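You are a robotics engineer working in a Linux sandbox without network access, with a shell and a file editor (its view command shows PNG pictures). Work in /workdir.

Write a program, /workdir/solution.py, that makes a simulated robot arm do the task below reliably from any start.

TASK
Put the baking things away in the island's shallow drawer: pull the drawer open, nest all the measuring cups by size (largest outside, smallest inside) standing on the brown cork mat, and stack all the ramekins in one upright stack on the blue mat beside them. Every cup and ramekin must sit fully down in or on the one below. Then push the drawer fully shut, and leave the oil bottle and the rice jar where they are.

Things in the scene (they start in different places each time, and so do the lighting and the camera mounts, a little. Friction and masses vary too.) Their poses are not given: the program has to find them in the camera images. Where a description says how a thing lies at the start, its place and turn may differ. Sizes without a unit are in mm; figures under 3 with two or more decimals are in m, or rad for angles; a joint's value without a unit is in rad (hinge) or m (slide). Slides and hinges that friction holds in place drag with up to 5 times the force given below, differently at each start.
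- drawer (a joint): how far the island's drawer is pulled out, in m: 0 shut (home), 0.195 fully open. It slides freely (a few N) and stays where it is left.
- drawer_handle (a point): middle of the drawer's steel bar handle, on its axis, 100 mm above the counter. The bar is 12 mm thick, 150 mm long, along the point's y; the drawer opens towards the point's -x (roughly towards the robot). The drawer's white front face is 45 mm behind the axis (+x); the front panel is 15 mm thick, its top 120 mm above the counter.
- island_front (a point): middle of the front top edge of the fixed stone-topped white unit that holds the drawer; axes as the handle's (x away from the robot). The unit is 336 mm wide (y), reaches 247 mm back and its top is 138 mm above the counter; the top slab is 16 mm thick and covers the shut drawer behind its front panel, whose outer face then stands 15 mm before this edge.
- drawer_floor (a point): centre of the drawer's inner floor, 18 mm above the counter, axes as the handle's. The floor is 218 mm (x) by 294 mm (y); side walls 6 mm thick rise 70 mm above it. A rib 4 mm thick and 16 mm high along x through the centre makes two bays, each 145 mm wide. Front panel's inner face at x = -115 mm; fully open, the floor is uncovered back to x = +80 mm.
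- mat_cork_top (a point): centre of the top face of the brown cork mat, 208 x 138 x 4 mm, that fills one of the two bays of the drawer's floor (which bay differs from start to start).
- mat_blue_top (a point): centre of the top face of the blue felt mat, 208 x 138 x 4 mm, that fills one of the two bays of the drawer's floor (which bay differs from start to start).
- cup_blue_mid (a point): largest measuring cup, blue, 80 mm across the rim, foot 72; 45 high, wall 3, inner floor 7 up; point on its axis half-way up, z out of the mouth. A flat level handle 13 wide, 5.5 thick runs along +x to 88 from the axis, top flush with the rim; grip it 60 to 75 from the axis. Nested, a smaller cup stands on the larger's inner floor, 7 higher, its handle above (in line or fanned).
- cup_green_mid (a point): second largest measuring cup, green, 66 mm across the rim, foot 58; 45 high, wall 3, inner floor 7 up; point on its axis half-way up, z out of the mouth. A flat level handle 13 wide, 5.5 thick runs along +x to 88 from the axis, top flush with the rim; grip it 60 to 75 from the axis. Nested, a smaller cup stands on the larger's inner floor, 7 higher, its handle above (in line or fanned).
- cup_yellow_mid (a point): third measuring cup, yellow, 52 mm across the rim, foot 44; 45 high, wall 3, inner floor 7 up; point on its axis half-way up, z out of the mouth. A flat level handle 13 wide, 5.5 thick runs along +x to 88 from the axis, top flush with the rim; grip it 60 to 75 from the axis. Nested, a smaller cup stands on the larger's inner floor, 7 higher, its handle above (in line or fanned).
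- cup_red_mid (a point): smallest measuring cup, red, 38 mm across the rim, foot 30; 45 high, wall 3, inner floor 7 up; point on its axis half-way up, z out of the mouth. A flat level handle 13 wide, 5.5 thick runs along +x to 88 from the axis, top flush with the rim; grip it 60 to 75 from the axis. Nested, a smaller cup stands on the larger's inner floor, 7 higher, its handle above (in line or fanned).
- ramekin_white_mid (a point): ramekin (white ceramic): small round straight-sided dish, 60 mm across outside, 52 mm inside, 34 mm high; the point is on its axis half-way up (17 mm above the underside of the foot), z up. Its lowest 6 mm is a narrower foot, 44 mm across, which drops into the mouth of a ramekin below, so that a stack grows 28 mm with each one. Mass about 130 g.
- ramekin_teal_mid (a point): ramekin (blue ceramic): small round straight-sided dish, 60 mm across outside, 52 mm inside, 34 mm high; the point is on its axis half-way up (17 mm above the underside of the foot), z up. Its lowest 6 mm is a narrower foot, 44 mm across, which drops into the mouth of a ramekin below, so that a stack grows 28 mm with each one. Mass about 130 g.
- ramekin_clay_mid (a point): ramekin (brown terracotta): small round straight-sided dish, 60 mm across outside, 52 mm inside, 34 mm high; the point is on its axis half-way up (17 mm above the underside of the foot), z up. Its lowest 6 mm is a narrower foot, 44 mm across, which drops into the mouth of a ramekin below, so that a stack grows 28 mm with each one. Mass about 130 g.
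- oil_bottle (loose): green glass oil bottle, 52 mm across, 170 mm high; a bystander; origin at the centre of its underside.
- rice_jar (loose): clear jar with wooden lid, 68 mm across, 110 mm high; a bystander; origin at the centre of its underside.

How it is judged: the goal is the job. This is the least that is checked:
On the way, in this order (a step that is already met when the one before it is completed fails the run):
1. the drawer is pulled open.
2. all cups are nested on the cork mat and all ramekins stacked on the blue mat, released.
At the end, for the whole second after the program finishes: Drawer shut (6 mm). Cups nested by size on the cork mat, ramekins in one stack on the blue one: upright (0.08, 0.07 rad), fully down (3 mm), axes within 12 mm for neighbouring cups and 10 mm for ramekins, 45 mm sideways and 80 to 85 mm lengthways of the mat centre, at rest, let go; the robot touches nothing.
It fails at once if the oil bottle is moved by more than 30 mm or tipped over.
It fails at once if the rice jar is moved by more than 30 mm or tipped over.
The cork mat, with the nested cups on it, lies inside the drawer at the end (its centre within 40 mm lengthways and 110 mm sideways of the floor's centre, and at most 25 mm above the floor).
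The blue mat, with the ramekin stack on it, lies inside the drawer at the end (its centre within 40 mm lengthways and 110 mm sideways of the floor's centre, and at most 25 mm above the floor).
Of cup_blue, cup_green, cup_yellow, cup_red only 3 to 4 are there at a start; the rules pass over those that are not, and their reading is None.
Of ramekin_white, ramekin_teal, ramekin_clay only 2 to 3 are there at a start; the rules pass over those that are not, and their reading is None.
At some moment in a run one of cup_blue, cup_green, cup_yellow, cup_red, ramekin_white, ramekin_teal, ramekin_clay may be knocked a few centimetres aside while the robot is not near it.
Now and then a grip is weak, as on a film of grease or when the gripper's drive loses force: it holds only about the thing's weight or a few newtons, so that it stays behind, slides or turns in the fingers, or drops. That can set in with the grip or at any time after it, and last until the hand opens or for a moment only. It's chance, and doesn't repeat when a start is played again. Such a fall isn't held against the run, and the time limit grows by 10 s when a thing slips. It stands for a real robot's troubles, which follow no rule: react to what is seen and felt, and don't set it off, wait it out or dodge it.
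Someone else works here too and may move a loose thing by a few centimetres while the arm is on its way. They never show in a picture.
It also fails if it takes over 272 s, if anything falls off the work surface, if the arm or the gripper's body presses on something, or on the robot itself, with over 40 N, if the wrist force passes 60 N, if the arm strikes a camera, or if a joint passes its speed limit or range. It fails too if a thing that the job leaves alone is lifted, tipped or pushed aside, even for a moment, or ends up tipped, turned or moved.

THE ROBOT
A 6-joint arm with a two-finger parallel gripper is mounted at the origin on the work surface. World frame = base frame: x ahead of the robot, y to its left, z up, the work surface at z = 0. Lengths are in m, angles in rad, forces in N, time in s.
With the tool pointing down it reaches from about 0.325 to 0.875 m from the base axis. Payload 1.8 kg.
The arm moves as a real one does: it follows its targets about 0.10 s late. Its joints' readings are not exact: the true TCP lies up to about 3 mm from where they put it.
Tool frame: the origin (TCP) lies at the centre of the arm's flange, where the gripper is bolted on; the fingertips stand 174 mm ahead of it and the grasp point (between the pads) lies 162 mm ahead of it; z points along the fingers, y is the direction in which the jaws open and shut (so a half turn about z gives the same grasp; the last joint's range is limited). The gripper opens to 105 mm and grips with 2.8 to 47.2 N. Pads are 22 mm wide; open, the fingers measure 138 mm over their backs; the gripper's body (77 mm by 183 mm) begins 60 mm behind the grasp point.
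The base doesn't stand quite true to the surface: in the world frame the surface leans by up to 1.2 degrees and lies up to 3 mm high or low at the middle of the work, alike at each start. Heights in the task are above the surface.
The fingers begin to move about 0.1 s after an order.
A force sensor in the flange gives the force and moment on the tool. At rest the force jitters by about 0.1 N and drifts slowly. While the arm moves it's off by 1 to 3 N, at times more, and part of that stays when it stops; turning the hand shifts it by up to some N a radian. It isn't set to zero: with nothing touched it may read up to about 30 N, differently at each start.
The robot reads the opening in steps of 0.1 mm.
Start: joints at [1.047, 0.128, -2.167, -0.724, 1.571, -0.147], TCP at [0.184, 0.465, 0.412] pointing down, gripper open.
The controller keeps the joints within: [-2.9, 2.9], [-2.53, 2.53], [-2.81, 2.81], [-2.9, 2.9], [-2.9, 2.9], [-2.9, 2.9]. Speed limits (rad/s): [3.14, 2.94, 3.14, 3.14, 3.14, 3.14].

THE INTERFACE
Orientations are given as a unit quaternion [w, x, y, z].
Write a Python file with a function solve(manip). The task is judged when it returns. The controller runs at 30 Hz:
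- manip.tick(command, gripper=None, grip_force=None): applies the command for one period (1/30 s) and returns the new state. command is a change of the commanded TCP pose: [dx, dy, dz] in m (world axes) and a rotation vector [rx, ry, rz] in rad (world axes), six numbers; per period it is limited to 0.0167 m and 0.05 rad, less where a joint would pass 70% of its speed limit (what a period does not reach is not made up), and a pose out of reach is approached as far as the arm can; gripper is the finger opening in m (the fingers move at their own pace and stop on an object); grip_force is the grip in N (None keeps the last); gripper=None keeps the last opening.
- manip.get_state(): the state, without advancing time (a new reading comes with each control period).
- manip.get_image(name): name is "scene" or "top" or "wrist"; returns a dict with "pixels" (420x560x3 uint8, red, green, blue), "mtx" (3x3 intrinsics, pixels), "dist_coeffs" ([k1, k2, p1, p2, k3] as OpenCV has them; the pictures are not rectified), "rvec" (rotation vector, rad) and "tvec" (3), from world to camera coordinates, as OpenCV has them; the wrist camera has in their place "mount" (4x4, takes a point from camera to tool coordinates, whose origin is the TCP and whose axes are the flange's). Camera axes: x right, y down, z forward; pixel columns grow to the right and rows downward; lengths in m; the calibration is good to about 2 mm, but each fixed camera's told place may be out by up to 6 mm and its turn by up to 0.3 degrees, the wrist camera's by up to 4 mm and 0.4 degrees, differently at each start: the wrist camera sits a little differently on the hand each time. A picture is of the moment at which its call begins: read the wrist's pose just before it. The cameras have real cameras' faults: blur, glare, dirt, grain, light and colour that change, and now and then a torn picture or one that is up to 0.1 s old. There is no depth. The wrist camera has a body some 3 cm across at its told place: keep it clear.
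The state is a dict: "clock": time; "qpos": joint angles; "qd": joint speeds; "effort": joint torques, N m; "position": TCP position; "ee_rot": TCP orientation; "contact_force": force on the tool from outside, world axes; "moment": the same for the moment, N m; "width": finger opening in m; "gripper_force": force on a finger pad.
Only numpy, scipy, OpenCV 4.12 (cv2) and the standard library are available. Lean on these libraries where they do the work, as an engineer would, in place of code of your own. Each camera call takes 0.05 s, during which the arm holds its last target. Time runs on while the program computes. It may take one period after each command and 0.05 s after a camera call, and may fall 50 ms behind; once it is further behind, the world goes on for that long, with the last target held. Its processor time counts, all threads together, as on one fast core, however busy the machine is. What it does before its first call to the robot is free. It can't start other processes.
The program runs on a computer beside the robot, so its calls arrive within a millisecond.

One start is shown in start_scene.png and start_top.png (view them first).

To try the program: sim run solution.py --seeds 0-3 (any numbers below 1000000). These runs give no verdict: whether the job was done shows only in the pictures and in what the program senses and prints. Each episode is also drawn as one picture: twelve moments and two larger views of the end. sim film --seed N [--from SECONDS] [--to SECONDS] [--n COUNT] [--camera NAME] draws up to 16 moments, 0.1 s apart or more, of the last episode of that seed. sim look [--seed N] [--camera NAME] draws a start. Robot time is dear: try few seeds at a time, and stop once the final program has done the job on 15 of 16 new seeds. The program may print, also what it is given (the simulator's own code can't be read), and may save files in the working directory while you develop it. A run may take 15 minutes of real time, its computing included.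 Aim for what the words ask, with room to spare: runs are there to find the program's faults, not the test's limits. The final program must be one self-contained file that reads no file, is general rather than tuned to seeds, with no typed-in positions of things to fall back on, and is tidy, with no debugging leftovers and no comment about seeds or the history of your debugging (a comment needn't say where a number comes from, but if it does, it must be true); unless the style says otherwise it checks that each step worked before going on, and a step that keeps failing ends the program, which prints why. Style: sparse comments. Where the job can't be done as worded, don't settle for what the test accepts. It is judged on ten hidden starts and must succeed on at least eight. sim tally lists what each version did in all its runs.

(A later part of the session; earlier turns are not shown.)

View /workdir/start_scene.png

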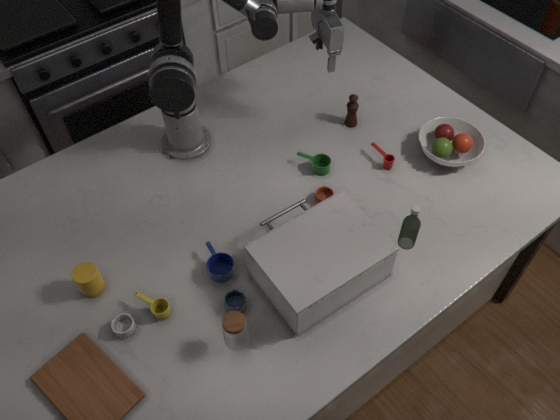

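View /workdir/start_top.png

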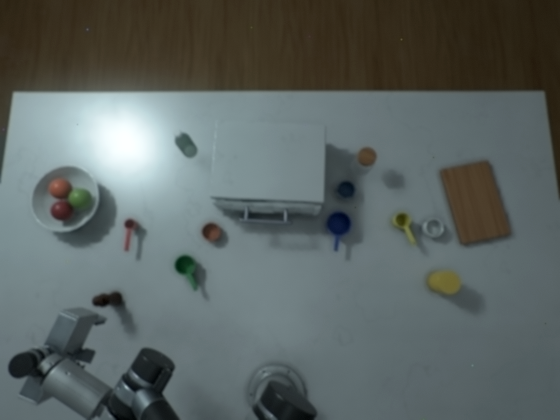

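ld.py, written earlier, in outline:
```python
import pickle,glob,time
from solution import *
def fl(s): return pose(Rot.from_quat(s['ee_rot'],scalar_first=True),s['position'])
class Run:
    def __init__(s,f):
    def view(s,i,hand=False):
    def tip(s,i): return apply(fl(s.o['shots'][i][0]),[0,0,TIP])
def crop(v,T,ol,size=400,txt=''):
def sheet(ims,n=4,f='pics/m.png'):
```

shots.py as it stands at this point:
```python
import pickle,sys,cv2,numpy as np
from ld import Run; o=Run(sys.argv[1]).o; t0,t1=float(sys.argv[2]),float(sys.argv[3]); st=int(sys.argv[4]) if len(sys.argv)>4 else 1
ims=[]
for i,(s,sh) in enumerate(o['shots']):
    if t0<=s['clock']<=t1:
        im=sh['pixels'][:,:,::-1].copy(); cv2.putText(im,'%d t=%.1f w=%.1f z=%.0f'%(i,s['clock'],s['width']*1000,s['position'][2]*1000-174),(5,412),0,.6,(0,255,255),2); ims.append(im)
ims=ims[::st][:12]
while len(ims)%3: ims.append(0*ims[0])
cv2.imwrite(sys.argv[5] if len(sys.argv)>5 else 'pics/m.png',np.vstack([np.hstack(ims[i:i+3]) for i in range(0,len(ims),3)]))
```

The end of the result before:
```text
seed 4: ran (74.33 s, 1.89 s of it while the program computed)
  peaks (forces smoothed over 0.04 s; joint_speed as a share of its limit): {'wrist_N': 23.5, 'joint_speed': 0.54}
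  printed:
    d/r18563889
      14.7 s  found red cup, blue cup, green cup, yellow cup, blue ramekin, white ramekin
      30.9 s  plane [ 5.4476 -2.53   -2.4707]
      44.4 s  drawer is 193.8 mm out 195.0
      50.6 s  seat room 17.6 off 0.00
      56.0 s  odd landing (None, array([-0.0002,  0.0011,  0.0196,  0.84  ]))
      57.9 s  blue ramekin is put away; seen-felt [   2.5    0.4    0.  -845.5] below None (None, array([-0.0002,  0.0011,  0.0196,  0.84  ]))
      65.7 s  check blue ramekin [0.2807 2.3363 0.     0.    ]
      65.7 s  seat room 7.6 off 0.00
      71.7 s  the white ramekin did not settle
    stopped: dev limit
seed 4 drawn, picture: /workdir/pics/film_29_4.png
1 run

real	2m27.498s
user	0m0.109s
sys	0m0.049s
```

```bash
cd /workdir; python3 -c "
from ld import *
r=Run('d/r18563889'); trace(r,14.7,21,4); print(); trace(r,47.5,56.6,3);print(); trace(r,67.2,70.5,2)"; python3 shots.py d/r18563889 46 73 1
```

View /workdir/pics/m.png

```text
14.72 [ 280. -500.  340.] err [0.3 0.3 2.8] F [0. 0. 0.] w 104.9 0.0 trim [0. 0. 0.]
16.68 [ 281.7 -495.5  335.8] err [-1.5 -3.8  4.1] F [-0.2 -1.   1.5] w 102.9 0.0 trim [0. 0. 0.]
16.81 [ 288.8 -476.6  318. ] err [ -7.7 -16.2  11.3] F [-1.6 -0.9  2. ] w 81.3 0.0 trim [0. 0. 0.]
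16.94 [ 300.1 -446.4  289.8] err [-11.  -24.3  15.7] F [-0.8  0.   1.6] w 55.9 0.0 trim [0. 0. 0.]
17.07 [ 313.4 -411.   256.6] err [-12.  -27.4  20.2] F [-0.1 -0.4  0.9] w 30.5 0.0 trim [0. 0. 0.]
17.21 [ 326.  -377.4  225.1] err [-10.9 -25.7  23.6] F [-0.3  0.   2.2] w 5.8 0.0 trim [0. 0. 0.]
17.34 [ 335.4 -352.3  201.5] err [ -8.1 -18.9  17.9] F [0.2 0.7 1.5] w 0.4 0.0 trim [0. 0. 0.]
17.48 [ 339.8 -340.5  190.5] err [-4.4 -8.2  7. ] F [0.8 0.2 0.3] w 0.4 0.0 trim [0. 0. 0.]
17.61 [ 340.  -340.   179.4] err [-1.  -1.1 10.2] F [0.1 0.1 1.9] w 0.4 0.0 trim [0.3 0.  0. ]
17.74 [ 340.  -340.   137.3] err [ 1.9 -3.2 39. ] F [ 0.9 -0.1  3.4] w 0.4 0.0 trim [0.1 1.1 0. ]
17.88 [ 340.  -340.    80.4] err [ 1.8 -2.7 49.5] F [-0.8 -0.2  1.5] w 0.4 0.0 trim [-1.1  3.1  0. ]
18.01 [ 340.  -340.    32.6] err [-0.6  0.6 37. ] F [ 0.9 -0.5  1.5] w 0.4 0.0 trim [-1.7  4.1  0. ]
18.14 [ 340. -340.   14.] err [-4.4  5.7  8.2] F [-0.3  0.1  0.1] w 0.4 0.0 trim [-0.6  2.7  0. ]
18.27 [ 340. -340.   14.] err [-5.2  6.9 -6.2] F [-0.4  0.1  0.2] w 0.4 0.0 trim [ 2.6 -1.5  0.9]
18.41 [ 340. -340.   14.] err [-0.3  0.7 -1.3] F [-1.  -0.3  1.6] w 0.4 0.0 trim [ 4.7 -4.4  3.5]
18.54 [ 340. -340.   13.] err [ 3.4 -2.8  3.6] F [-0.3  0.4  1.1] w 0.4 0.0 trim [ 3.9 -3.9  3.5]
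18.68 [ 340.  -340.    11.7] err [ 4.  -3.5  6.2] F [-0.8  0.   0.8] w 0.4 0.0 trim [ 1.6 -1.9  3.5]
18.81 [ 340.  -340.    10.3] err [ 3.5 -2.8  7.1] F [-0.2 -0.3  0.6] w 0.4 0.0 trim [-0.8  0.2  3.5]
18.94 [ 340. -340.    9.] err [ 2.6 -1.7  7.5] F [ 0.  -0.8  1.6] w 0.4 0.0 trim [-2.6  1.5  3.5]
19.07 [ 340.  -340.     7.7] err [0.7 1.  7.5] F [-0.2  0.   1.3] w 0.4 0.0 trim [-3.8  2.   3.5]
19.21 [ 340.  -340.     6.3] err [-0.6  1.9  8.2] F [-0.  -0.2  1.5] w 0.4 0.0 trim [-3.9  1.   3.5]
19.34 [ 340. -340.    5.] err [-2.3  1.3  7.2] F [ 0.1 -0.1  1.7] w 0.4 0.0 trim [-3.1 -0.   3.5]
19.48 [ 340.  -340.     3.7] err [-3.   1.5  5.2] F [ 0.3 -0.1  1.5] w 0.4 0.0 trim [-1.5 -0.8  3.5]
19.61 [ 340.  -340.     2.3] err [-3.2  1.8  3.9] F [-0.1  0.5  1.3] w 0.4 0.0 trim [ 0.3 -1.8  3.5]
19.74 [ 340. -340.    1.] err [-1.  -1.3  4.5] F [-0.6 -0.1  1.1] w 0.4 0.0 trim [ 1.8 -2.2  3.5]
19.88 [ 340.  -340.    -0.3] err [ 0.  -2.7  4.8] F [-0.4  0.3  1.1] w 0.4 0.0 trim [ 2.1 -1.   3.5]
20.01 [ 340.  -340.    -1.7] err [ 0.7 -1.8  5.2] F [ 0.1 -0.2  1.1] w 0.4 0.0 trim [2.  0.5 3.5]
20.14 [ 340. -340.   -3.] err [ 1.8 -0.2  5.6] F [-0.   0.4  1.5] w 0.4 0.0 trim [1.3 1.1 3.5]
20.27 [ 340.  -340.    -4.3] err [1.7 0.4 5.7] F [-0.2 -0.1  1.8] w 0.4 0.0 trim [0.2 1.1 3.5]
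20.41 [ 340.  -340.    -5.7] err [1.5 0.7 5.9] F [-1.9  2.7  8.6] w 0.4 3.6 trim [-0.8  0.8  3.5]
20.54 [ 340.  -340.     2.4] err [ 2.   0.1 -0.4] F [-0.5 -0.8  1.1] w 0.4 0.0 trim [-1.1  0.7  3.5]
20.68 [ 340.  -340.    28.9] err [  0.4   2.2 -20.6] F [-0.6 -0.3 -0. ] w 0.4 0.0 trim [-2.2  0.5  3.5]
20.81 [ 340.  -340.    80.9] err [ -0.7   3.7 -42. ] F [-1.  -0.9 -0.4] w 0.4 0.0 trim [-1.9 -1.5  3.5]
20.94 [ 340.  -340.   138.5] err [ -0.2   3.  -43.3] F [-1.5 -0.4 -0.5] w 0.4 0.0 trim [-1.9 -3.2  3.5]

47.51 [ 465.8 -515.7   60.4] err [ 3.8 -2.3 -0.5] F [0. 0. 0.] w 78.0 0.0 trim [ 4.1 -1.5  0.6]
47.61 [ 465.6 -515.9   60.4] err [ 4.1 -2.2  0.8] F [ 0.7  0.7 -0. ] w 78.0 0.0 trim [ 4.1 -1.5  0.6]
47.71 [ 465.5 -516.    60.4] err [ 4.3 -2.1  1.5] F [ 0.8  0.4 -0.3] w 78.0 0.0 trim [ 4.1 -1.5  0.4]
47.81 [ 465.5 -516.    60.4] err [ 4.  -1.7  1.3] F [ 0.8  0.4 -0.2] w 78.0 0.0 trim [ 2.2 -0.6 -0.3]
47.91 [ 465.5 -516.    60.4] err [3.4 0.3 0.3] F [0.5 0.9 0.4] w 78.0 0.0 trim [ 0.4 -0.2 -0.8]
48.01 [ 465.5 -516.    60.4] err [ 1.3  0.4 -0. ] F [1.1 0.3 0.4] w 78.0 0.0 trim [-0.8 -0.4 -0.8]
48.11 [ 465.5 -516.    59.8] err [-0.2 -0.3  0.8] F [0.7 0.6 0.1] w 78.0 0.0 trim [-1.1 -0.5 -0.8]
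48.21 [ 465.5 -516.    56.8] err [-0.6 -0.9  4. ] F [0.4 0.2 0.2] w 78.0 0.0 trim [-0.9 -0.2 -0.8]
48.31 [ 465.5 -516.    51.7] err [ 0.2 -1.9 10.1] F [0.8 0.  0.4] w 78.0 0.0 trim [-0.8  0.3 -0.8]
48.41 [ 465.5 -516.    45. ] err [ 0.1 -1.8 12.7] F [0.8 0.6 1.1] w 78.0 0.0 trim [-0.9  1.2 -0.8]
48.51 [ 465.5 -516.    37.4] err [-1.2 -0.1 10.3] F [1.6 0.3 0.6] w 78.0 0.0 trim [-0.8  1.8 -0.8]
48.61 [ 465.5 -516.    29.8] err [-2.2  1.4  7.1] F [0.5 0.6 0.2] w 78.0 0.0 trim [-0.1  1.6 -0.8]
48.71 [ 465.5 -516.    23. ] err [-2.8  2.2  4.1] F [ 0.6  0.1 -0.2] w 78.0 0.0 trim [ 1.1  0.8 -0.8]
48.81 [ 465.5 -516.    17.9] err [-2.8  1.4  1.7] F [0.6 0.5 0.8] w 78.0 0.0 trim [ 2.4 -0.1 -0.8]
48.91 [ 465.5 -516.    14.9] err [-1.2 -0.9  0.5] F [0.5 0.4 0.8] w 78.0 0.0 trim [ 3.4 -0.4 -0.8]
49.01 [ 465.5 -516.    14.4] err [ 0.9 -0.9 -1.2] F [ 0.7 -0.3  0.6] w 78.0 0.0 trim [ 3.6  0.1 -0.8]
49.11 [ 465.5 -516.    14.4] err [ 2.3 -0.2 -1.3] F [0.4 0.7 0.5] w 78.0 0.0 trim [ 3.   0.3 -0.4]
49.21 [ 465.5 -516.    14.4] err [ 2.6  0.1 -1.3] F [0.4 0.4 0.4] w 78.0 0.0 trim [1.9 0.3 0.2]
49.31 [ 465.5 -516.    14.4] err [ 2.6  0.1 -1.3] F [0.3 0.4 0.5] w 78.0 0.0 trim [0.7 0.3 0.8]
49.41 [ 465.5 -516.    14.4] err [ 2.9 -0.4  0.1] F [0.5 0.  0.5] w 78.0 0.0 trim [-0.5  0.3  1.3]
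49.51 [ 465.5 -516.    14.4] err [ 3.5 -1.2  3.3] F [1.1 0.3 0.3] w 78.0 0.0 trim [-1.9  0.6  0.8]
49.61 [ 465.5 -516.    14.4] err [2.6 0.4 3.5] F [1.5 0.1 0.1] w 78.0 0.0 trim [-3.4  1.  -0.9]
49.71 [ 465.5 -516.    14.4] err [1.1 2.1 1.8] F [0.7 0.4 0.4] w 78.0 0.0 trim [-4.3  0.5 -2.2]
49.81 [ 465.5 -516.    14.4] err [-0.8  0.9  1.4] F [0.9 0.5 0.4] w 78.0 0.0 trim [-4.5 -0.3 -2.9]
49.91 [ 465.5 -516.    14.4] err [-2.3 -0.4  1.4] F [0.7 0.7 0.2] w 78.0 0.0 trim [-3.9 -0.5 -3.5]
50.01 [ 465.5 -516.    14.4] err [-2.7 -0.6  1.1] F [0.9 0.4 0.7] w 78.0 0.0 trim [-3.2 -0.3 -3.9]
50.11 [ 465.5 -516.    14.4] err [-3.2  0.1 -1.1] F [0.9 0.3 0.6] w 75.8 0.0 trim [-3.2 -0.3 -3.9]
50.21 [ 465.5 -516.    14.4] err [-3.6  0.6 -3. ] F [-4.2 -3.2  4.5] w 60.5 13.2 trim [-3.2 -0.3 -3.9]
50.31 [ 465.5 -516.    14.8] err [-3.5  0.6 -3.5] F [-0.1  0.5  9.2] w 60.5 15.0 trim [-2.6 -0.4 -3.9]
50.41 [ 465.5 -516.    20.4] err [-3.5  0.6 -9. ] F [-0.2  0.5  9.2] w 60.5 15.0 trim [-1.  -0.6 -3.9]
50.51 [ 465.5 -516.    25.9] err [ -3.6   0.7 -14.2] F [ 0.9  0.7 -2.1] w 60.5 15.0 trim [ 0.5 -0.9 -3.9]
50.61 [ 465.5 -516.    26.4] err [ -3.1   0.  -11. ] F [ 0.9  0.6 -1.9] w 60.5 15.0 trim [ 1.1 -1.  -3.9]
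50.76 [ 465.5 -516.    30.9] err [ -2.3  -1.1 -10.9] F [ 0.8  0.1 -1.6] w 60.5 15.0 trim [ 1.1 -1.  -3.9]
50.86 [ 465.5 -516.    52.2] err [ -2.7  -0.6 -27.5] F [ 1.4  0.5 -3.7] w 60.5 15.0 trim [ 1.1 -1.  -3.9]
50.96 [ 465.5 -516.    82.1] err [ -2.2  -1.3 -37.2] F [ 1.2  0.4 -4.2] w 60.5 15.0 trim [ 1.1 -1.  -3.9]
51.06 [ 465.5 -516.   107.6] err [ -1.4  -2.3 -31. ] F [ 2.1 -0.  -0.7] w 60.5 15.0 trim [ 1.1 -1.  -3.9]
51.16 [ 465.5 -516.   117.5] err [ -0.8  -3.2 -12.3] F [1.  0.7 0.3] w 60.5 15.0 trim [ 1.1 -1.  -3.9]
51.31 [ 466.2 -512.8  117.5] err [-0.6 -6.6  0.8] F [ 0.2  0.7 -2.7] w 60.5 15.0 trim [ 1.1 -1.  -3.9]
51.41 [ 468.2 -503.3  117.5] err [ -0.2 -12.8   0.2] F [ 1.3 -0.9  0.3] w 60.5 15.0 trim [ 1.1 -1.  -3.9]
51.51 [ 471.6 -487.7  117.5] err [ -2.5 -16.   -6.4] F [ 0.4  0.1 -1.7] w 60.5 15.0 trim [ 1.1 -1.  -3.9]
51.61 [ 476.2 -466.3  117.5] err [ -3.9 -20.2  -8.2] F [ 0.4 -0.6 -2.2] w 60.5 15.0 trim [ 1.1 -1.  -3.9]
51.71 [ 481.9 -439.7  117.5] err [ -4.6 -25.7  -7.1] F [-0.2 -0.4 -1.4] w 60.5 15.0 trim [ 1.1 -1.  -3.9]
51.81 [ 488.7 -408.2  117.5] err [ -5.4 -30.5  -6.4] F [-0.4 -0.8 -0. ] w 60.5 15.0 trim [ 1.1 -1.  -3.9]
51.91 [ 496.3 -372.8  117.5] err [ -6.1 -34.5  -6.1] F [-0.4 -0.3 -1. ] w 60.5 15.0 trim [ 1.1 -1.  -3.9]
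52.01 [ 504.6 -334.   117.5] err [ -6.7 -37.8  -5.8] F [ 0.1 -0.5 -1.6] w 60.5 15.0 trim [ 1.1 -1.  -3.9]
52.11 [ 513.5 -292.8  117.5] err [ -7.1 -40.3  -5.6] F [-0.8 -0.6 -1. ] w 60.5 15.0 trim [ 1.1 -1.  -3.9]
52.21 [ 522.7 -250.1  117.5] err [ -7.3 -41.9  -5.3] F [ 0.1 -0.5 -1.9] w 60.5 15.0 trim [ 1.1 -1.  -3.9]
52.31 [ 532.1 -206.7  117.5] err [ -7.4 -42.6  -5.1] F [-1.3 -0.5 -0.8] w 60.5 15.0 trim [ 1.1 -1.  -3.9]
52.41 [ 541.3 -163.7  117.5] err [ -7.3 -42.3  -5. ] F [-1.6 -0.8 -1.4] w 60.5 15.0 trim [ 1.1 -1.  -3.9]
52.51 [ 550.3 -121.9  117.5] err [ -7.  -41.1  -4.9] F [-2.2 -0.  -1.7] w 60.5 15.0 trim [ 1.1 -1.  -3.9]
52.61 [558.9 -82.2 117.5] err [ -6.6 -39.   -4.9] F [-2.  -1.3 -1.2] w 60.5 15.0 trim [ 1.1 -1.  -3.9]
52.71 [566.8 -45.6 117.5] err [ -7.2 -35.8  -4.9] F [-1.2 -0.7 -2. ] w 60.5 15.0 trim [ 1.1 -1.  -3.9]
52.81 [573.8 -12.7 117.5] err [ -7.8 -32.   -3.2] F [-3.  -1.  -1.9] w 60.5 15.0 trim [ 1.1 -1.  -3.9]
52.91 [579.9  15.6 117.5] err [ -5.9 -27.8  -0.7] F [-1.9 -1.6 -2.1] w 60.5 15.0 trim [ 1.1 -1.  -3.9]
53.01 [584.9  38.8 117.5] err [ -5.  -22.8  -0.8] F [-2.1 -1.4  0.1] w 60.5 15.0 trim [ 1.1 -1.  -3.9]
53.11 [588.7  56.4 117.5] err [ -4.1 -17.3  -1.3] F [-2.6 -0.4 -1.4] w 60.5 15.0 trim [ 1.1 -1.  -3.9]
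53.21 [591.2  68.  117.5] err [ -2.9 -11.5  -1.5] F [-2.9 -1.9 -1. ] w 60.5 15.0 trim [ 1.1 -1.  -3.9]
53.31 [592.3  73.3 117.5] err [-0.9 -5.6 -1.8] F [-2.6 -1.1 -0.9] w 60.5 15.0 trim [ 1.1 -1.  -3.9]
53.46 [592.4  73.6 115.3] err [ 0.8 -0.7 -0.6] F [-2.5 -1.7 -0.8] w 60.5 15.0 trim [ 1.1 -1.  -3.9]
53.56 [592.5  73.5 104.5] err [ 0.2 -0.7  6.7] F [-4.2 -2.  -0.8] w 60.5 15.0 trim [ 1.1 -1.  -3.9]
53.66 [592.6  73.4  87.5] err [ 3.  -0.6 15.6] F [-2.2 -1.2 -0. ] w 60.5 15.0 trim [ 1.1 -1.  -3.9]
53.76 [592.7  73.3  68.8] err [ 4.6 -0.5 18. ] F [-2.4 -2.  -0.9] w 60.5 15.0 trim [ 1.1 -1.  -3.9]
53.86 [592.8  73.1  53.5] err [ 4.7 -0.4 13.8] F [-2.8 -1.7 -0.8] w 60.5 15.0 trim [ 1.1 -1.  -3.9]
53.96 [592.8  73.1  45.5] err [ 3.3 -0.3  4.4] F [-2.3 -1.6 -2. ] w 60.5 15.0 trim [ 1.1 -1.  -3.9]
54.11 [592.8  73.   43. ] err [ 2.5 -0.2 -2.5] F [-3.3 -1.9 -1.6] w 60.5 15.0 trim [ 1.1 -1.  -3.9]
54.21 [592.8  72.9  41. ] err [ 3.5 -0.1  0.6] F [-2.5 -1.5 -1.1] w 60.5 15.0 trim [ 0.6 -1.  -3.9]
54.31 [592.8  72.9  41. ] err [ 2.3 -0.1 -1. ] F [-2.2 -1.7 -1.7] w 60.5 15.0 trim [-0.9 -1.  -3.9]
54.41 [592.8  72.9  41. ] err [ 0.6 -0.1 -2. ] F [-2.7 -2.  -1.1] w 60.5 15.0 trim [-1.6 -0.9 -3.3]
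54.51 [592.8  72.9  41. ] err [-0.2 -0.1 -2.5] F [-2.4 -1.4 -1.1] w 60.5 15.0 trim [-1.7 -0.9 -2.3]
54.61 [592.8  72.9  41. ] err [-1.4  0.2 -3.6] F [-2.3 -1.6 -1.2] w 60.5 15.0 trim [-1.5 -0.9 -1. ]
54.71 [592.8  72.9  41. ] err [-2.   0.4 -3. ] F [-2.5 -1.4 -0.9] w 60.5 15.0 trim [-0.7 -1.   0.6]
54.81 [592.8  72.9  41. ] err [-1.1  0.5 -0.2] F [-2.5 -2.2 -1.3] w 60.5 15.0 trim [ 0.1 -1.2  1.6]
54.91 [592.8  72.9  41. ] err [-0.3  0.5  1.8] F [-3.5 -1.7 -1.5] w 60.5 15.0 trim [ 0.4 -1.4  1.3]
55.01 [592.8  72.9  41. ] err [-0.3  0.5  1.9] F [-2.8 -1.5 -1.4] w 60.5 15.0 trim [ 0.6 -1.6  0.5]
55.11 [592.8  72.9  41. ] err [-0.2 -0.3  1.9] F [-2.6 -1.3 -1.9] w 60.5 15.0 trim [ 0.7 -1.8 -0.4]
55.21 [592.8  72.9  41. ] err [-0.1 -1.   1.9] F [-2.7 -1.1 -1.4] w 60.5 15.0 trim [ 0.7 -1.5 -0.9]
55.31 [592.8  72.9  39.9] err [-0.2 -1.1  2.7] F [-3.  -1.7 -1.2] w 60.5 15.0 trim [ 0.8 -1.  -0.9]
55.41 [592.8  72.9  38.8] err [-1.2 -1.1  1.3] F [-3.  -1.1 -0.9] w 60.5 15.0 trim [ 1.  -0.5 -0.9]
55.51 [592.8  72.9  37.7] err [-0.1 -1.3  0.8] F [-3.2 -1.6 -1. ] w 60.5 15.0 trim [ 1.5 -0.1 -0.9]
55.61 [592.8  72.9  36.6] err [ 1.  -1.5  0.5] F [-2.7 -1.4 -0.4] w 60.5 15.0 trim [ 1.3  0.5 -0.9]
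55.71 [592.8  72.9  35.5] err [ 1.2 -1.5  0.4] F [-2.7 -1.8 -0.8] w 60.5 15.0 trim [ 0.8  1.2 -0.9]
55.81 [592.8  72.9  34.4] err [ 1.4 -1.5  0.8] F [-2.7 -1.5 -0.9] w 60.5 15.0 trim [ 0.2  1.9 -0.9]
55.91 [592.8  72.9  33.3] err [ 1.4 -1.2  1.2] F [-2.6 -1.5 -0.2] w 60.5 15.0 trim [-0.4  2.6 -0.9]
56.01 [592.8  72.9  33. ] err [1.  0.4 0.7] F [-3.1 -2.1 -1.4] w 60.5 15.0 trim [-1.   2.9 -0.9]
56.11 [592.8  72.9  33. ] err [0.8 1.7 0.5] F [-2.3 -1.7 -0.8] w 60.5 15.0 trim [-1.1  2.8 -0.9]
56.21 [592.8  72.9  33. ] err [0.7 2.2 0.5] F [-2.4 -1.6  0.2] w 66.5 0.0 trim [-1.1  2.8 -0.9]
56.31 [592.8  72.9  34. ] err [ 0.7  2.5 -0.5] F [-2.8 -2.   0.3] w 70.0 0.0 trim [-1.2  2.5 -0.9]
56.41 [592.8  72.9  47.4] err [  0.7   2.5 -13.3] F [-2.4 -2.1 -0.6] w 70.4 0.0 trim [-1.5  1.3 -0.9]
56.51 [592.8  72.9  63.9] err [ -0.8   2.5 -20.9] F [-3.4 -1.9 -1.5] w 70.6 0.0 trim [-1.6  0.2 -0.9]

67.22 [595.3  73.6  70.2] err [ 0.5 -0.5 -4.1] F [0. 0. 0.] w 58.8 14.9 trim [-1.1  0.6 -0.4]
67.29 [595.3  73.6  70.2] err [ 0.3 -0.3 -2.3] F [-0.2  0.7 -0.1] w 58.8 14.9 trim [-1.3  0.7  0.8]
67.36 [595.3  73.6  70.2] err [ 0.9 -0.2  0.4] F [0.3 0.3 0.1] w 58.8 14.9 trim [-1.4  0.8  1.3]
67.42 [595.3  73.6  70.2] err [1.4 0.4 2.7] F [-0.6  0.5 -0.1] w 58.8 14.9 trim [-1.7  0.8  1. ]
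67.49 [595.3  73.6  70.2] err [1.7 0.9 3.8] F [-0.4  0.5  0.2] w 58.8 14.9 trim [-2.1  0.7  0. ]
67.56 [595.3  73.6  70.2] err [1.7 0.9 3.9] F [-0.6  0.5  0.2] w 58.8 14.9 trim [-2.7  0.4 -1.1]
67.62 [595.3  73.6  70.2] err [1.1 0.9 3.4] F [0.1 1.  0.6] w 58.8 14.9 trim [-3.2  0.1 -2.3]
67.69 [595.3  73.6  70.2] err [-0.2  0.9  2.6] F [-0.2  0.4  0.5] w 58.8 14.9 trim [-3.4 -0.2 -3.2]
67.76 [595.3  73.6  70.2] err [-1.   0.9  2. ] F [-0.   0.5  0.6] w 58.8 14.9 trim [-3.2 -0.5 -4. ]
67.83 [595.3  73.6  70.2] err [-1.4  0.9  1.2] F [-0.3  0.4  1. ] w 58.8 14.9 trim [-2.9 -0.7 -4.5]
67.89 [595.3  73.6  70.2] err [-2.   1.1 -0.5] F [-0.1  0.4  0.7] w 58.8 14.9 trim [-2.4 -1.  -4.7]
67.96 [595.3  73.6  69.5] err [-2.8  1.1 -1.9] F [0.5 0.2 0.2] w 58.8 14.9 trim [-1.8 -1.4 -4.7]
68.03 [595.3  73.6  68.7] err [-2.9  1.1 -2.8] F [-0.3  0.4  0.4] w 58.8 14.9 trim [-0.9 -1.7 -4.7]
68.09 [595.3  73.6  68. ] err [-2.4  1.1 -3.2] F [-0.5  0.5  1. ] w 58.8 14.9 trim [-0.1 -2.  -4.7]
68.16 [595.3  73.6  67.3] err [-1.9  1.1 -3.7] F [-0.6  0.3  1.2] w 58.8 14.9 trim [ 0.6 -2.4 -4.7]
68.22 [595.3  73.6  66.5] err [-1.7  1.1 -4.2] F [-0.6 -0.   1. ] w 58.8 14.9 trim [ 1.2 -2.7 -4.7]
68.29 [595.3  73.6  65.8] err [-1.4  1.  -4.6] F [-0.6  0.6  1.4] w 58.8 14.9 trim [ 1.7 -3.  -4.7]
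68.36 [595.3  73.6  65.1] err [-1.2  0.1 -4.8] F [-0.2  0.1  1.4] w 58.8 14.9 trim [ 2.1 -3.2 -4.7]
68.42 [595.3  73.6  64.3] err [-0.9 -0.9 -4.9] F [-0.5  0.3  1.7] w 58.8 14.9 trim [ 2.4 -3.2 -4.7]
68.49 [595.3  73.6  63.6] err [-0.1 -1.7 -4.6] F [-0.6  0.6  1.1] w 58.8 14.9 trim [ 2.6 -2.9 -4.7]
68.56 [595.3  73.6  62.9] err [ 1.1 -2.  -4. ] F [-0.7  0.8  1.3] w 58.8 14.9 trim [ 2.5 -2.3 -4.7]
68.62 [595.3  73.6  62.1] err [ 1.9 -2.1 -3.6] F [-1.3  0.7  2.7] w 58.8 14.9 trim [ 2.1 -1.7 -4.7]
68.69 [595.3  73.6  59.4] err [ 2.3 -2.1 -1.1] F [-2.   0.9  4.8] w 58.8 14.9 trim [ 1.9 -1.4 -4.7]
68.76 [595.3  73.6  59.4] err [ 3.2 -2.2 -1.2] F [-3.4  0.8 11.3] w 58.8 14.9 trim [ 1.9 -1.4 -4.7]
68.83 [595.3  73.6  59.8] err [ 4.2 -2.2 -1.7] F [-4.6  0.7 15.5] w 58.8 14.9 trim [ 1.9 -1.4 -4.7]
68.89 [595.3  73.6  60.2] err [ 4.4 -2.2 -2.1] F [-4.6  0.2 14.1] w 58.8 14.9 trim [ 1.9 -1.4 -4.7]
68.96 [595.3  73.6  60.6] err [ 4.4 -2.2 -2.5] F [-4.5  0.1 14. ] w 58.8 14.9 trim [ 1.9 -1.4 -4.7]
69.03 [595.3  73.6  61. ] err [ 4.4 -2.2 -2.9] F [-4.3  0.5 14. ] w 58.8 14.9 trim [ 1.9 -1.4 -4.7]
69.09 [595.3  73.6  61.4] err [ 4.4 -2.2 -3.3] F [-4.5  0.5 14.1] w 58.8 14.9 trim [ 1.9 -1.4 -4.7]
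69.16 [595.3  73.6  61.8] err [ 4.4 -2.2 -3.7] F [-4.   0.  14.4] w 58.8 14.9 trim [ 1.9 -1.4 -4.7]
69.22 [595.3  73.6  62.2] err [ 4.4 -2.2 -4.1] F [-4.3  0.1 14.4] w 58.8 14.9 trim [ 1.9 -1.4 -4.7]
69.29 [595.3  73.6  62.4] err [ 4.4 -2.2 -4.3] F [-4.6  0.2 14.3] w 58.8 14.9 trim [ 1.9 -1.4 -4.7]
69.36 [595.3  73.6  62.4] err [ 4.4 -2.2 -4.3] F [-4.1  0.3 14.3] w 58.8 14.9 trim [ 1.9 -1.4 -4.7]
69.42 [595.3  73.6  62.4] err [ 4.3 -2.2 -4.5] F [ 0.6 -0.1  2.9] w 64.7 0.0 trim [ 1.9 -1.4 -4.7]
69.49 [595.3  73.6  62.4] err [ 3.7 -2.2 -5.1] F [-0.1  0.4  2.2] w 67.8 0.0 trim [ 1.9 -1.4 -4.7]
69.56 [595.3  73.6  66.5] err [ 3.  -2.2 -9.9] F [-0.2  0.1  1.9] w 68.5 0.0 trim [ 0.8 -0.7 -4.7]
69.62 [595.3  73.6  76.9] err [  1.4  -2.2 -19.7] F [-0.2  0.4  0.5] w 68.7 0.0 trim [ 0.  -0.1 -4.7]
69.69 [595.3  73.6  88.7] err [  0.4  -2.2 -25.1] F [-0.3 -0.2 -0.2] w 68.7 0.0 trim [-0.3  0.6 -4.7]
69.76 [595.3  73.6  96.4] err [  1.1  -2.2 -20.5] F [0.1 0.9 1.1] w 68.8 0.0 trim [-0.5  1.2 -4.7]
69.83 [595.3  73.6  98.2] err [ 2.5 -2.2 -9.6] F [-0.   0.6  2.8] w 68.8 0.0 trim [-0.9  1.9 -4.7]
69.89 [595.3  73.6 101.7] err [ 3.2 -2.2 -5.3] F [0.2 0.4 2.1] w 68.8 0.0 trim [-1.7  2.5 -4.7]
69.96 [595.3  73.6 102.5] err [ 2.  -1.9 -3.5] F [-0.3  0.1  1.7] w 68.8 0.0 trim [-2.2  2.8 -4.7]
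70.03 [590.8  74.1 103.8] err [ 5.3 -1.4 -4. ] F [-0.1  0.3  1.5] w 68.8 0.0 trim [-2.2  2.8 -4.7]
70.09 [578.6  75.4 107.3] err [13.9 -1.4 -7.9] F [ 1.8 -0.2  1.9] w 75.2 0.0 trim [-2.2  2.8 -4.7]
70.16 [561.3  77.3 112.4] err [ 19.   -1.6 -14.7] F [0.9 0.4 0.5] w 86.4 0.0 trim [-2.2  2.8 -4.7]
70.22 [542.9  79.2 117.7] err [ 21.6  -1.8 -17.5] F [ 0.4 -0.2  0.8] w 98.4 0.0 trim [-2.2  2.8 -4.7]
70.29 [527.7  80.9 122.2] err [ 19.8  -1.4 -15.9] F [-0.2  0.2  0.7] w 103.5 0.0 trim [-2.2  2.8 -4.7]
70.36 [519.1  81.8 124.7] err [ 13.1  -0.4 -11.4] F [-0.8 -0.4  1.2] w 104.6 0.0 trim [-2.2  2.8 -4.7]
70.42 [518.   81.9 125. ] err [ 3.9  0.9 -5.9] F [-1.6 -0.3  2.6] w 104.9 0.0 trim [-2.2  2.8 -4.7]
70.49 [518.   81.9 125. ] err [ 0.1  1.6 -2.5] F [-0.5  0.7  2.3] w 104.9 0.0 trim [-2.2  2.8 -4.7]
```

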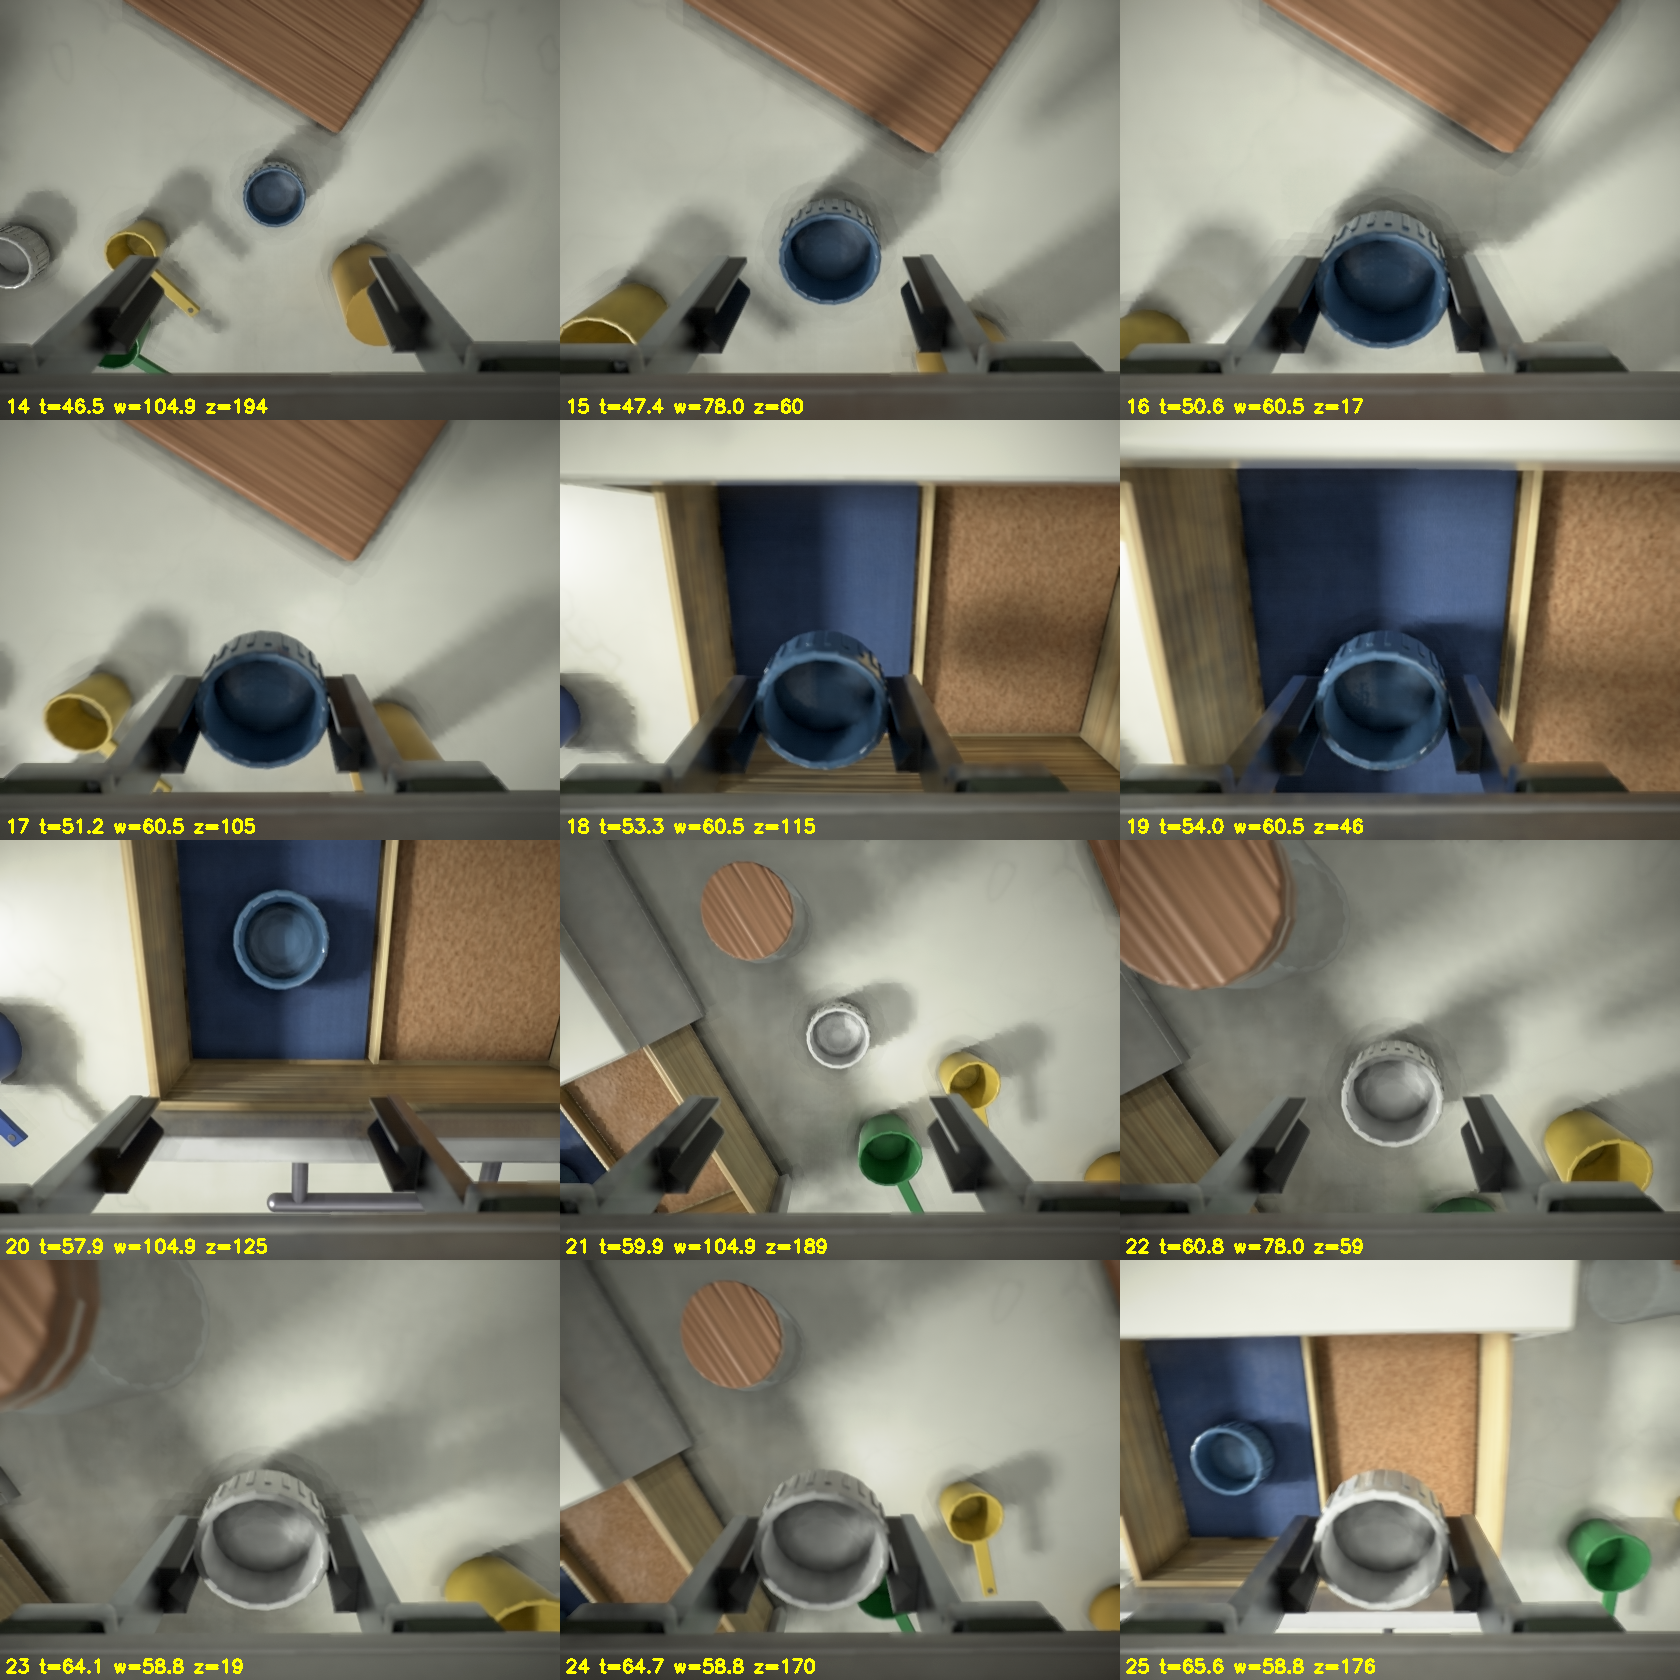

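```bash
cd /workdir; python3 -c "
from ld import *
o=pickle.load(open(sorted(glob.glob('d/q_*'))[1],'rb'))
for h,m,s in o['log'][::2]:
    if 18.6<s['clock']<22.3 or 25<s['clock']<28: print('%.2f'%s['clock'],h[:3]*1000,(m-h)*1000)
"
```

```text
18.65 [424.2  98.6 200.5] [-6.  -6.6  0.1 -0.3 -3.6]
18.72 [424.7 100.4 200.1] [-3.8 -3.9  0.2  0.1 -2. ]
18.78 [424.8 100.7 199.1] [-2.2 -1.3  0.9  0.5 -1.7]
18.85 [424.8 100.7 191.6] [-0.9 -0.2  8.2  0.5  1.3]
18.92 [424.8 100.7 177.4] [ 3.7  0.3 22.6  0.2 15.8]
18.98 [424.8 100.7 157.5] [ 7.5  0.5 36.  -0.1 29.3]
19.05 [424.8 100.7 133.6] [ 8.6  0.6 44.1 -0.2 33.3]
19.12 [424.8 100.7 107.5] [ 9.1  0.6 48.  -0.3 33.1]
19.18 [424.8 100.7  81.4] [ 9.2  0.6 47.8 -0.3 30. ]
19.25 [424.8 100.7  57.5] [ 8.6  0.6 43.6 -0.3 24.2]
19.32 [424.8 100.7  37.6] [ 7.2  0.5 35.8 -0.3 16.1]
19.38 [424.8 100.7  23.4] [ 4.8  0.3 25.  -0.3  6.9]
19.45 [424.8 100.7  15.9] [ 0.5  0.1 12.2 -0.3 -4.9]
19.52 [424.8 100.7  15. ] [ -3.5  -0.2   0.   -0.3 -14.8]
19.58 [424.8 100.7  15. ] [ -4.9  -0.3  -4.7  -0.3 -17.6]
19.65 [424.8 100.7  15. ] [ -3.2  -0.2  -3.3  -0.3 -10.5]
19.72 [424.8 100.7  15. ] [-1.1 -0.  -1.2 -0.3 -3.6]
19.78 [424.8 100.7  15. ] [ 0.2  0.1  0.5 -0.2  0.9]
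19.85 [424.8 100.7  15. ] [ 0.8 -0.   1.4 -0.3  3.1]
19.92 [424.8 100.7  15. ] [ 0.9 -0.1  1.6 -0.2  3.6]
19.98 [424.8 100.7  15. ] [ 0.9 -0.1  1.6 -0.2  3.6]
20.05 [424.8 100.7  14.4] [ 0.9 -0.1  2.2 -0.3  3.6]
20.12 [424.8 100.7  13.8] [ 1.2 -0.   3.1 -0.3  4.9]
20.18 [424.8 100.7  13.2] [ 1.7 -0.   4.2 -0.3  7.5]
20.25 [424.8 100.7  12.6] [ 2.2  0.   5.  -0.3  9.4]
20.32 [424.8 100.7  12. ] [ 2.6  0.1  5.  -0.3 10. ]
20.38 [424.8 100.7  11.4] [ 2.2  0.   4.2 -0.3  8.1]
20.45 [424.8 100.7  10.8] [ 1.5 -0.   3.2 -0.3  5.7]
20.52 [424.8 100.7  10.2] [ 1.  -0.   2.5 -0.3  4. ]
20.58 [424.8 100.7   9.6] [ 0.8 -0.1  2.1 -0.3  3.1]
20.65 [424.8 100.7   9. ] [ 0.7 -0.1  1.9 -0.3  2.7]
20.72 [424.8 100.7   8.4] [ 0.6 -0.1  1.9 -0.2  2.6]
20.78 [424.8 100.7   7.8] [ 0.6 -0.1  1.9 -0.2  2.5]
20.85 [424.8 100.7   7.2] [ 0.6 -0.1  1.8 -0.9  2.4]
20.92 [424.8 100.7   6.6] [ 0.6 -0.1  1.8 -0.9  2.4]
20.98 [424.8 100.7   6. ] [ 0.6 -0.1  1.8 -0.9  2.3]
21.05 [424.8 100.7   5.4] [ 0.5  0.2  1.8 -0.3  2.3]
21.12 [424.8 100.7   4.8] [0.4 0.4 1.7 0.4 2.2]
21.18 [424.8 100.7   4.2] [0.4 0.5 1.7 0.6 2.2]
21.25 [424.8 100.7   3.6] [0.4 0.5 1.7 0.5 2.2]
21.32 [424.8 100.7   3. ] [0.4 0.5 1.7 0.5 2.2]
21.38 [424.8 100.7   2.4] [0.4 0.5 1.7 0.5 2.2]
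21.45 [424.8 100.7   1.8] [0.4 0.5 1.7 0.5 2.2]
21.52 [424.8 100.7   1.2] [0.4 0.5 1.7 0.5 2.2]
21.58 [424.8 100.7   0.6] [0.4 0.5 1.7 0.5 2.2]
21.65 [424.8 100.7   0. ] [0.4 0.5 1.7 0.5 2.2]
21.72 [424.8 100.7  -0.6] [0.4 0.5 1.7 0.5 2.2]
21.78 [424.8 100.7  -1.2] [0.4 0.5 1.7 0.5 2.2]
21.85 [424.8 100.7  -1.8] [0.4 0.5 1.8 0.5 2.4]
21.92 [424.8 100.7  -1.8] [0.4 0.5 1.7 0.6 3.8]
21.98 [424.8 100.7  -1.8] [0.5 0.5 1.7 0.6 4.3]
22.05 [424.8 100.7  -1.8] [0.5 0.5 1.7 0.6 4.3]
22.12 [424.8 100.7  -1.8] [0.5 0.5 1.7 0.6 4.3]
22.18 [424.8 100.7  -0.9] [0.5 0.5 0.8 0.6 4.3]
22.25 [424.8 100.7   5.9] [ 0.5  0.5 -6.   0.6  4.3]
25.05 [662.5 187.9 150.9] [0.3 0.6 1.2 0.8 1.4]
25.12 [662.5 187.9 150.3] [0.4 0.6 1.9 0.8 2.4]
25.18 [662.5 187.9 149.7] [0.5 0.6 2.6 0.8 3.4]
25.25 [662.5 187.9 149.1] [0.6 0.7 3.3 0.8 4.4]
25.32 [662.5 187.9 148.5] [0.8 0.7 4.  0.8 5.4]
25.38 [662.5 187.9 147.9] [0.9 0.7 4.7 0.7 6.4]
25.45 [662.5 187.9 147.3] [1.  0.7 5.4 0.7 7.4]
25.52 [662.5 187.9 146.7] [1.1 0.7 5.7 0.7 8. ]
25.58 [662.5 187.9 146.1] [1.  0.7 4.9 0.7 6.9]
25.65 [662.5 187.9 145.5] [0.7 0.7 3.8 0.7 5. ]
25.72 [662.5 187.9 144.9] [0.5 0.6 2.8 0.7 3.5]
25.78 [662.5 187.9 144.3] [0.4 0.6 2.2 0.7 2.7]
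25.85 [662.5 187.9 143.7] [0.3 0.6 2.  0.7 2.4]
25.92 [662.5 187.9 143.1] [0.4 0.6 1.9 0.7 2.4]
25.98 [662.5 187.9 142.5] [0.4 0.6 1.9 0.7 2.4]
26.05 [662.5 187.9 141.9] [0.4 0.6 1.9 0.7 2.4]
26.12 [662.5 187.9 141.3] [0.4 0.6 1.8 0.7 2.3]
26.18 [662.5 187.9 140.7] [0.3 0.6 1.8 0.7 2.3]
26.25 [662.5 187.9 140.1] [0.3 0.6 1.8 0.7 2.2]
26.32 [662.5 187.9 139.5] [0.3 0.6 1.7 0.7 2.2]
26.38 [662.5 187.9 138.9] [0.3 0.6 1.7 0.7 2.2]
26.45 [662.5 187.9 138.3] [0.3 0.6 1.7 0.7 2.2]
26.52 [662.5 187.9 137.7] [0.3 0.6 1.7 0.7 2.2]
26.58 [662.5 187.9 137.1] [0.3 0.6 1.7 0.7 2.1]
26.65 [662.5 187.9 136.8] [0.4 0.6 1.8 0.7 2.7]
26.72 [662.5 187.9 136.8] [0.5 0.7 1.8 0.7 3.3]
26.78 [662.5 187.9 136.8] [0.6 0.7 1.8 0.7 3.7]
26.85 [662.5 187.9 136.8] [0.6 0.7 1.8 0.7 3.8]
26.92 [662.5 187.9 136.8] [0.6 0.7 1.8 0.7 3.8]
26.98 [662.5 187.9 140.4] [ 0.6  0.7 -1.8  0.7  3.8]
27.05 [662.5 187.9 150.4] [  0.6   0.7 -11.8   0.7   3.6]
27.12 [662.5 187.9 164.6] [ -2.3   0.2 -25.8   0.7  -7.7]
27.18 [662.5 187.9 179.6] [ -5.8  -0.4 -34.8   0.7 -21.1]
27.25 [662.5 187.9 192.1] [ -5.1  -0.3 -32.5   0.7 -18.9]
27.32 [662.5 187.9 199.1] [ -3.4  -0.  -22.9   0.7 -11.7]
27.38 [662.6 187.  200. ] [ -2.3   1.  -11.2   0.8  -4.9]
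27.45 [663.9 180.4 200. ] [-3.   7.8 -5.   0.8 -1.8]
27.52 [666.4 167.6 200. ] [-5.2 18.1 -4.   3.9 -3. ]
27.58 [670.  149.5 200. ] [-6.5 27.  -4.2  6.7 -4.3]
27.65 [674.3 127.3 200. ] [-6.7 33.3 -3.5  6.5 -3.4]
27.72 [679.1 102.5 200. ] [-6.8 37.4 -2.7  5.7 -2.3]
27.78 [684.1  76.9 200. ] [-7.3 39.2 -2.7  4.8 -2.2]
27.85 [689.   52.2 200. ] [-8.  38.5 -2.3  3.6 -2.3]
27.92 [693.3  30.  200. ] [-7.4 35.4  0.2  2.2  0.8]
27.98 [696.8  11.9 200. ] [-5.8 29.9  2.9  0.7  5.3]
```

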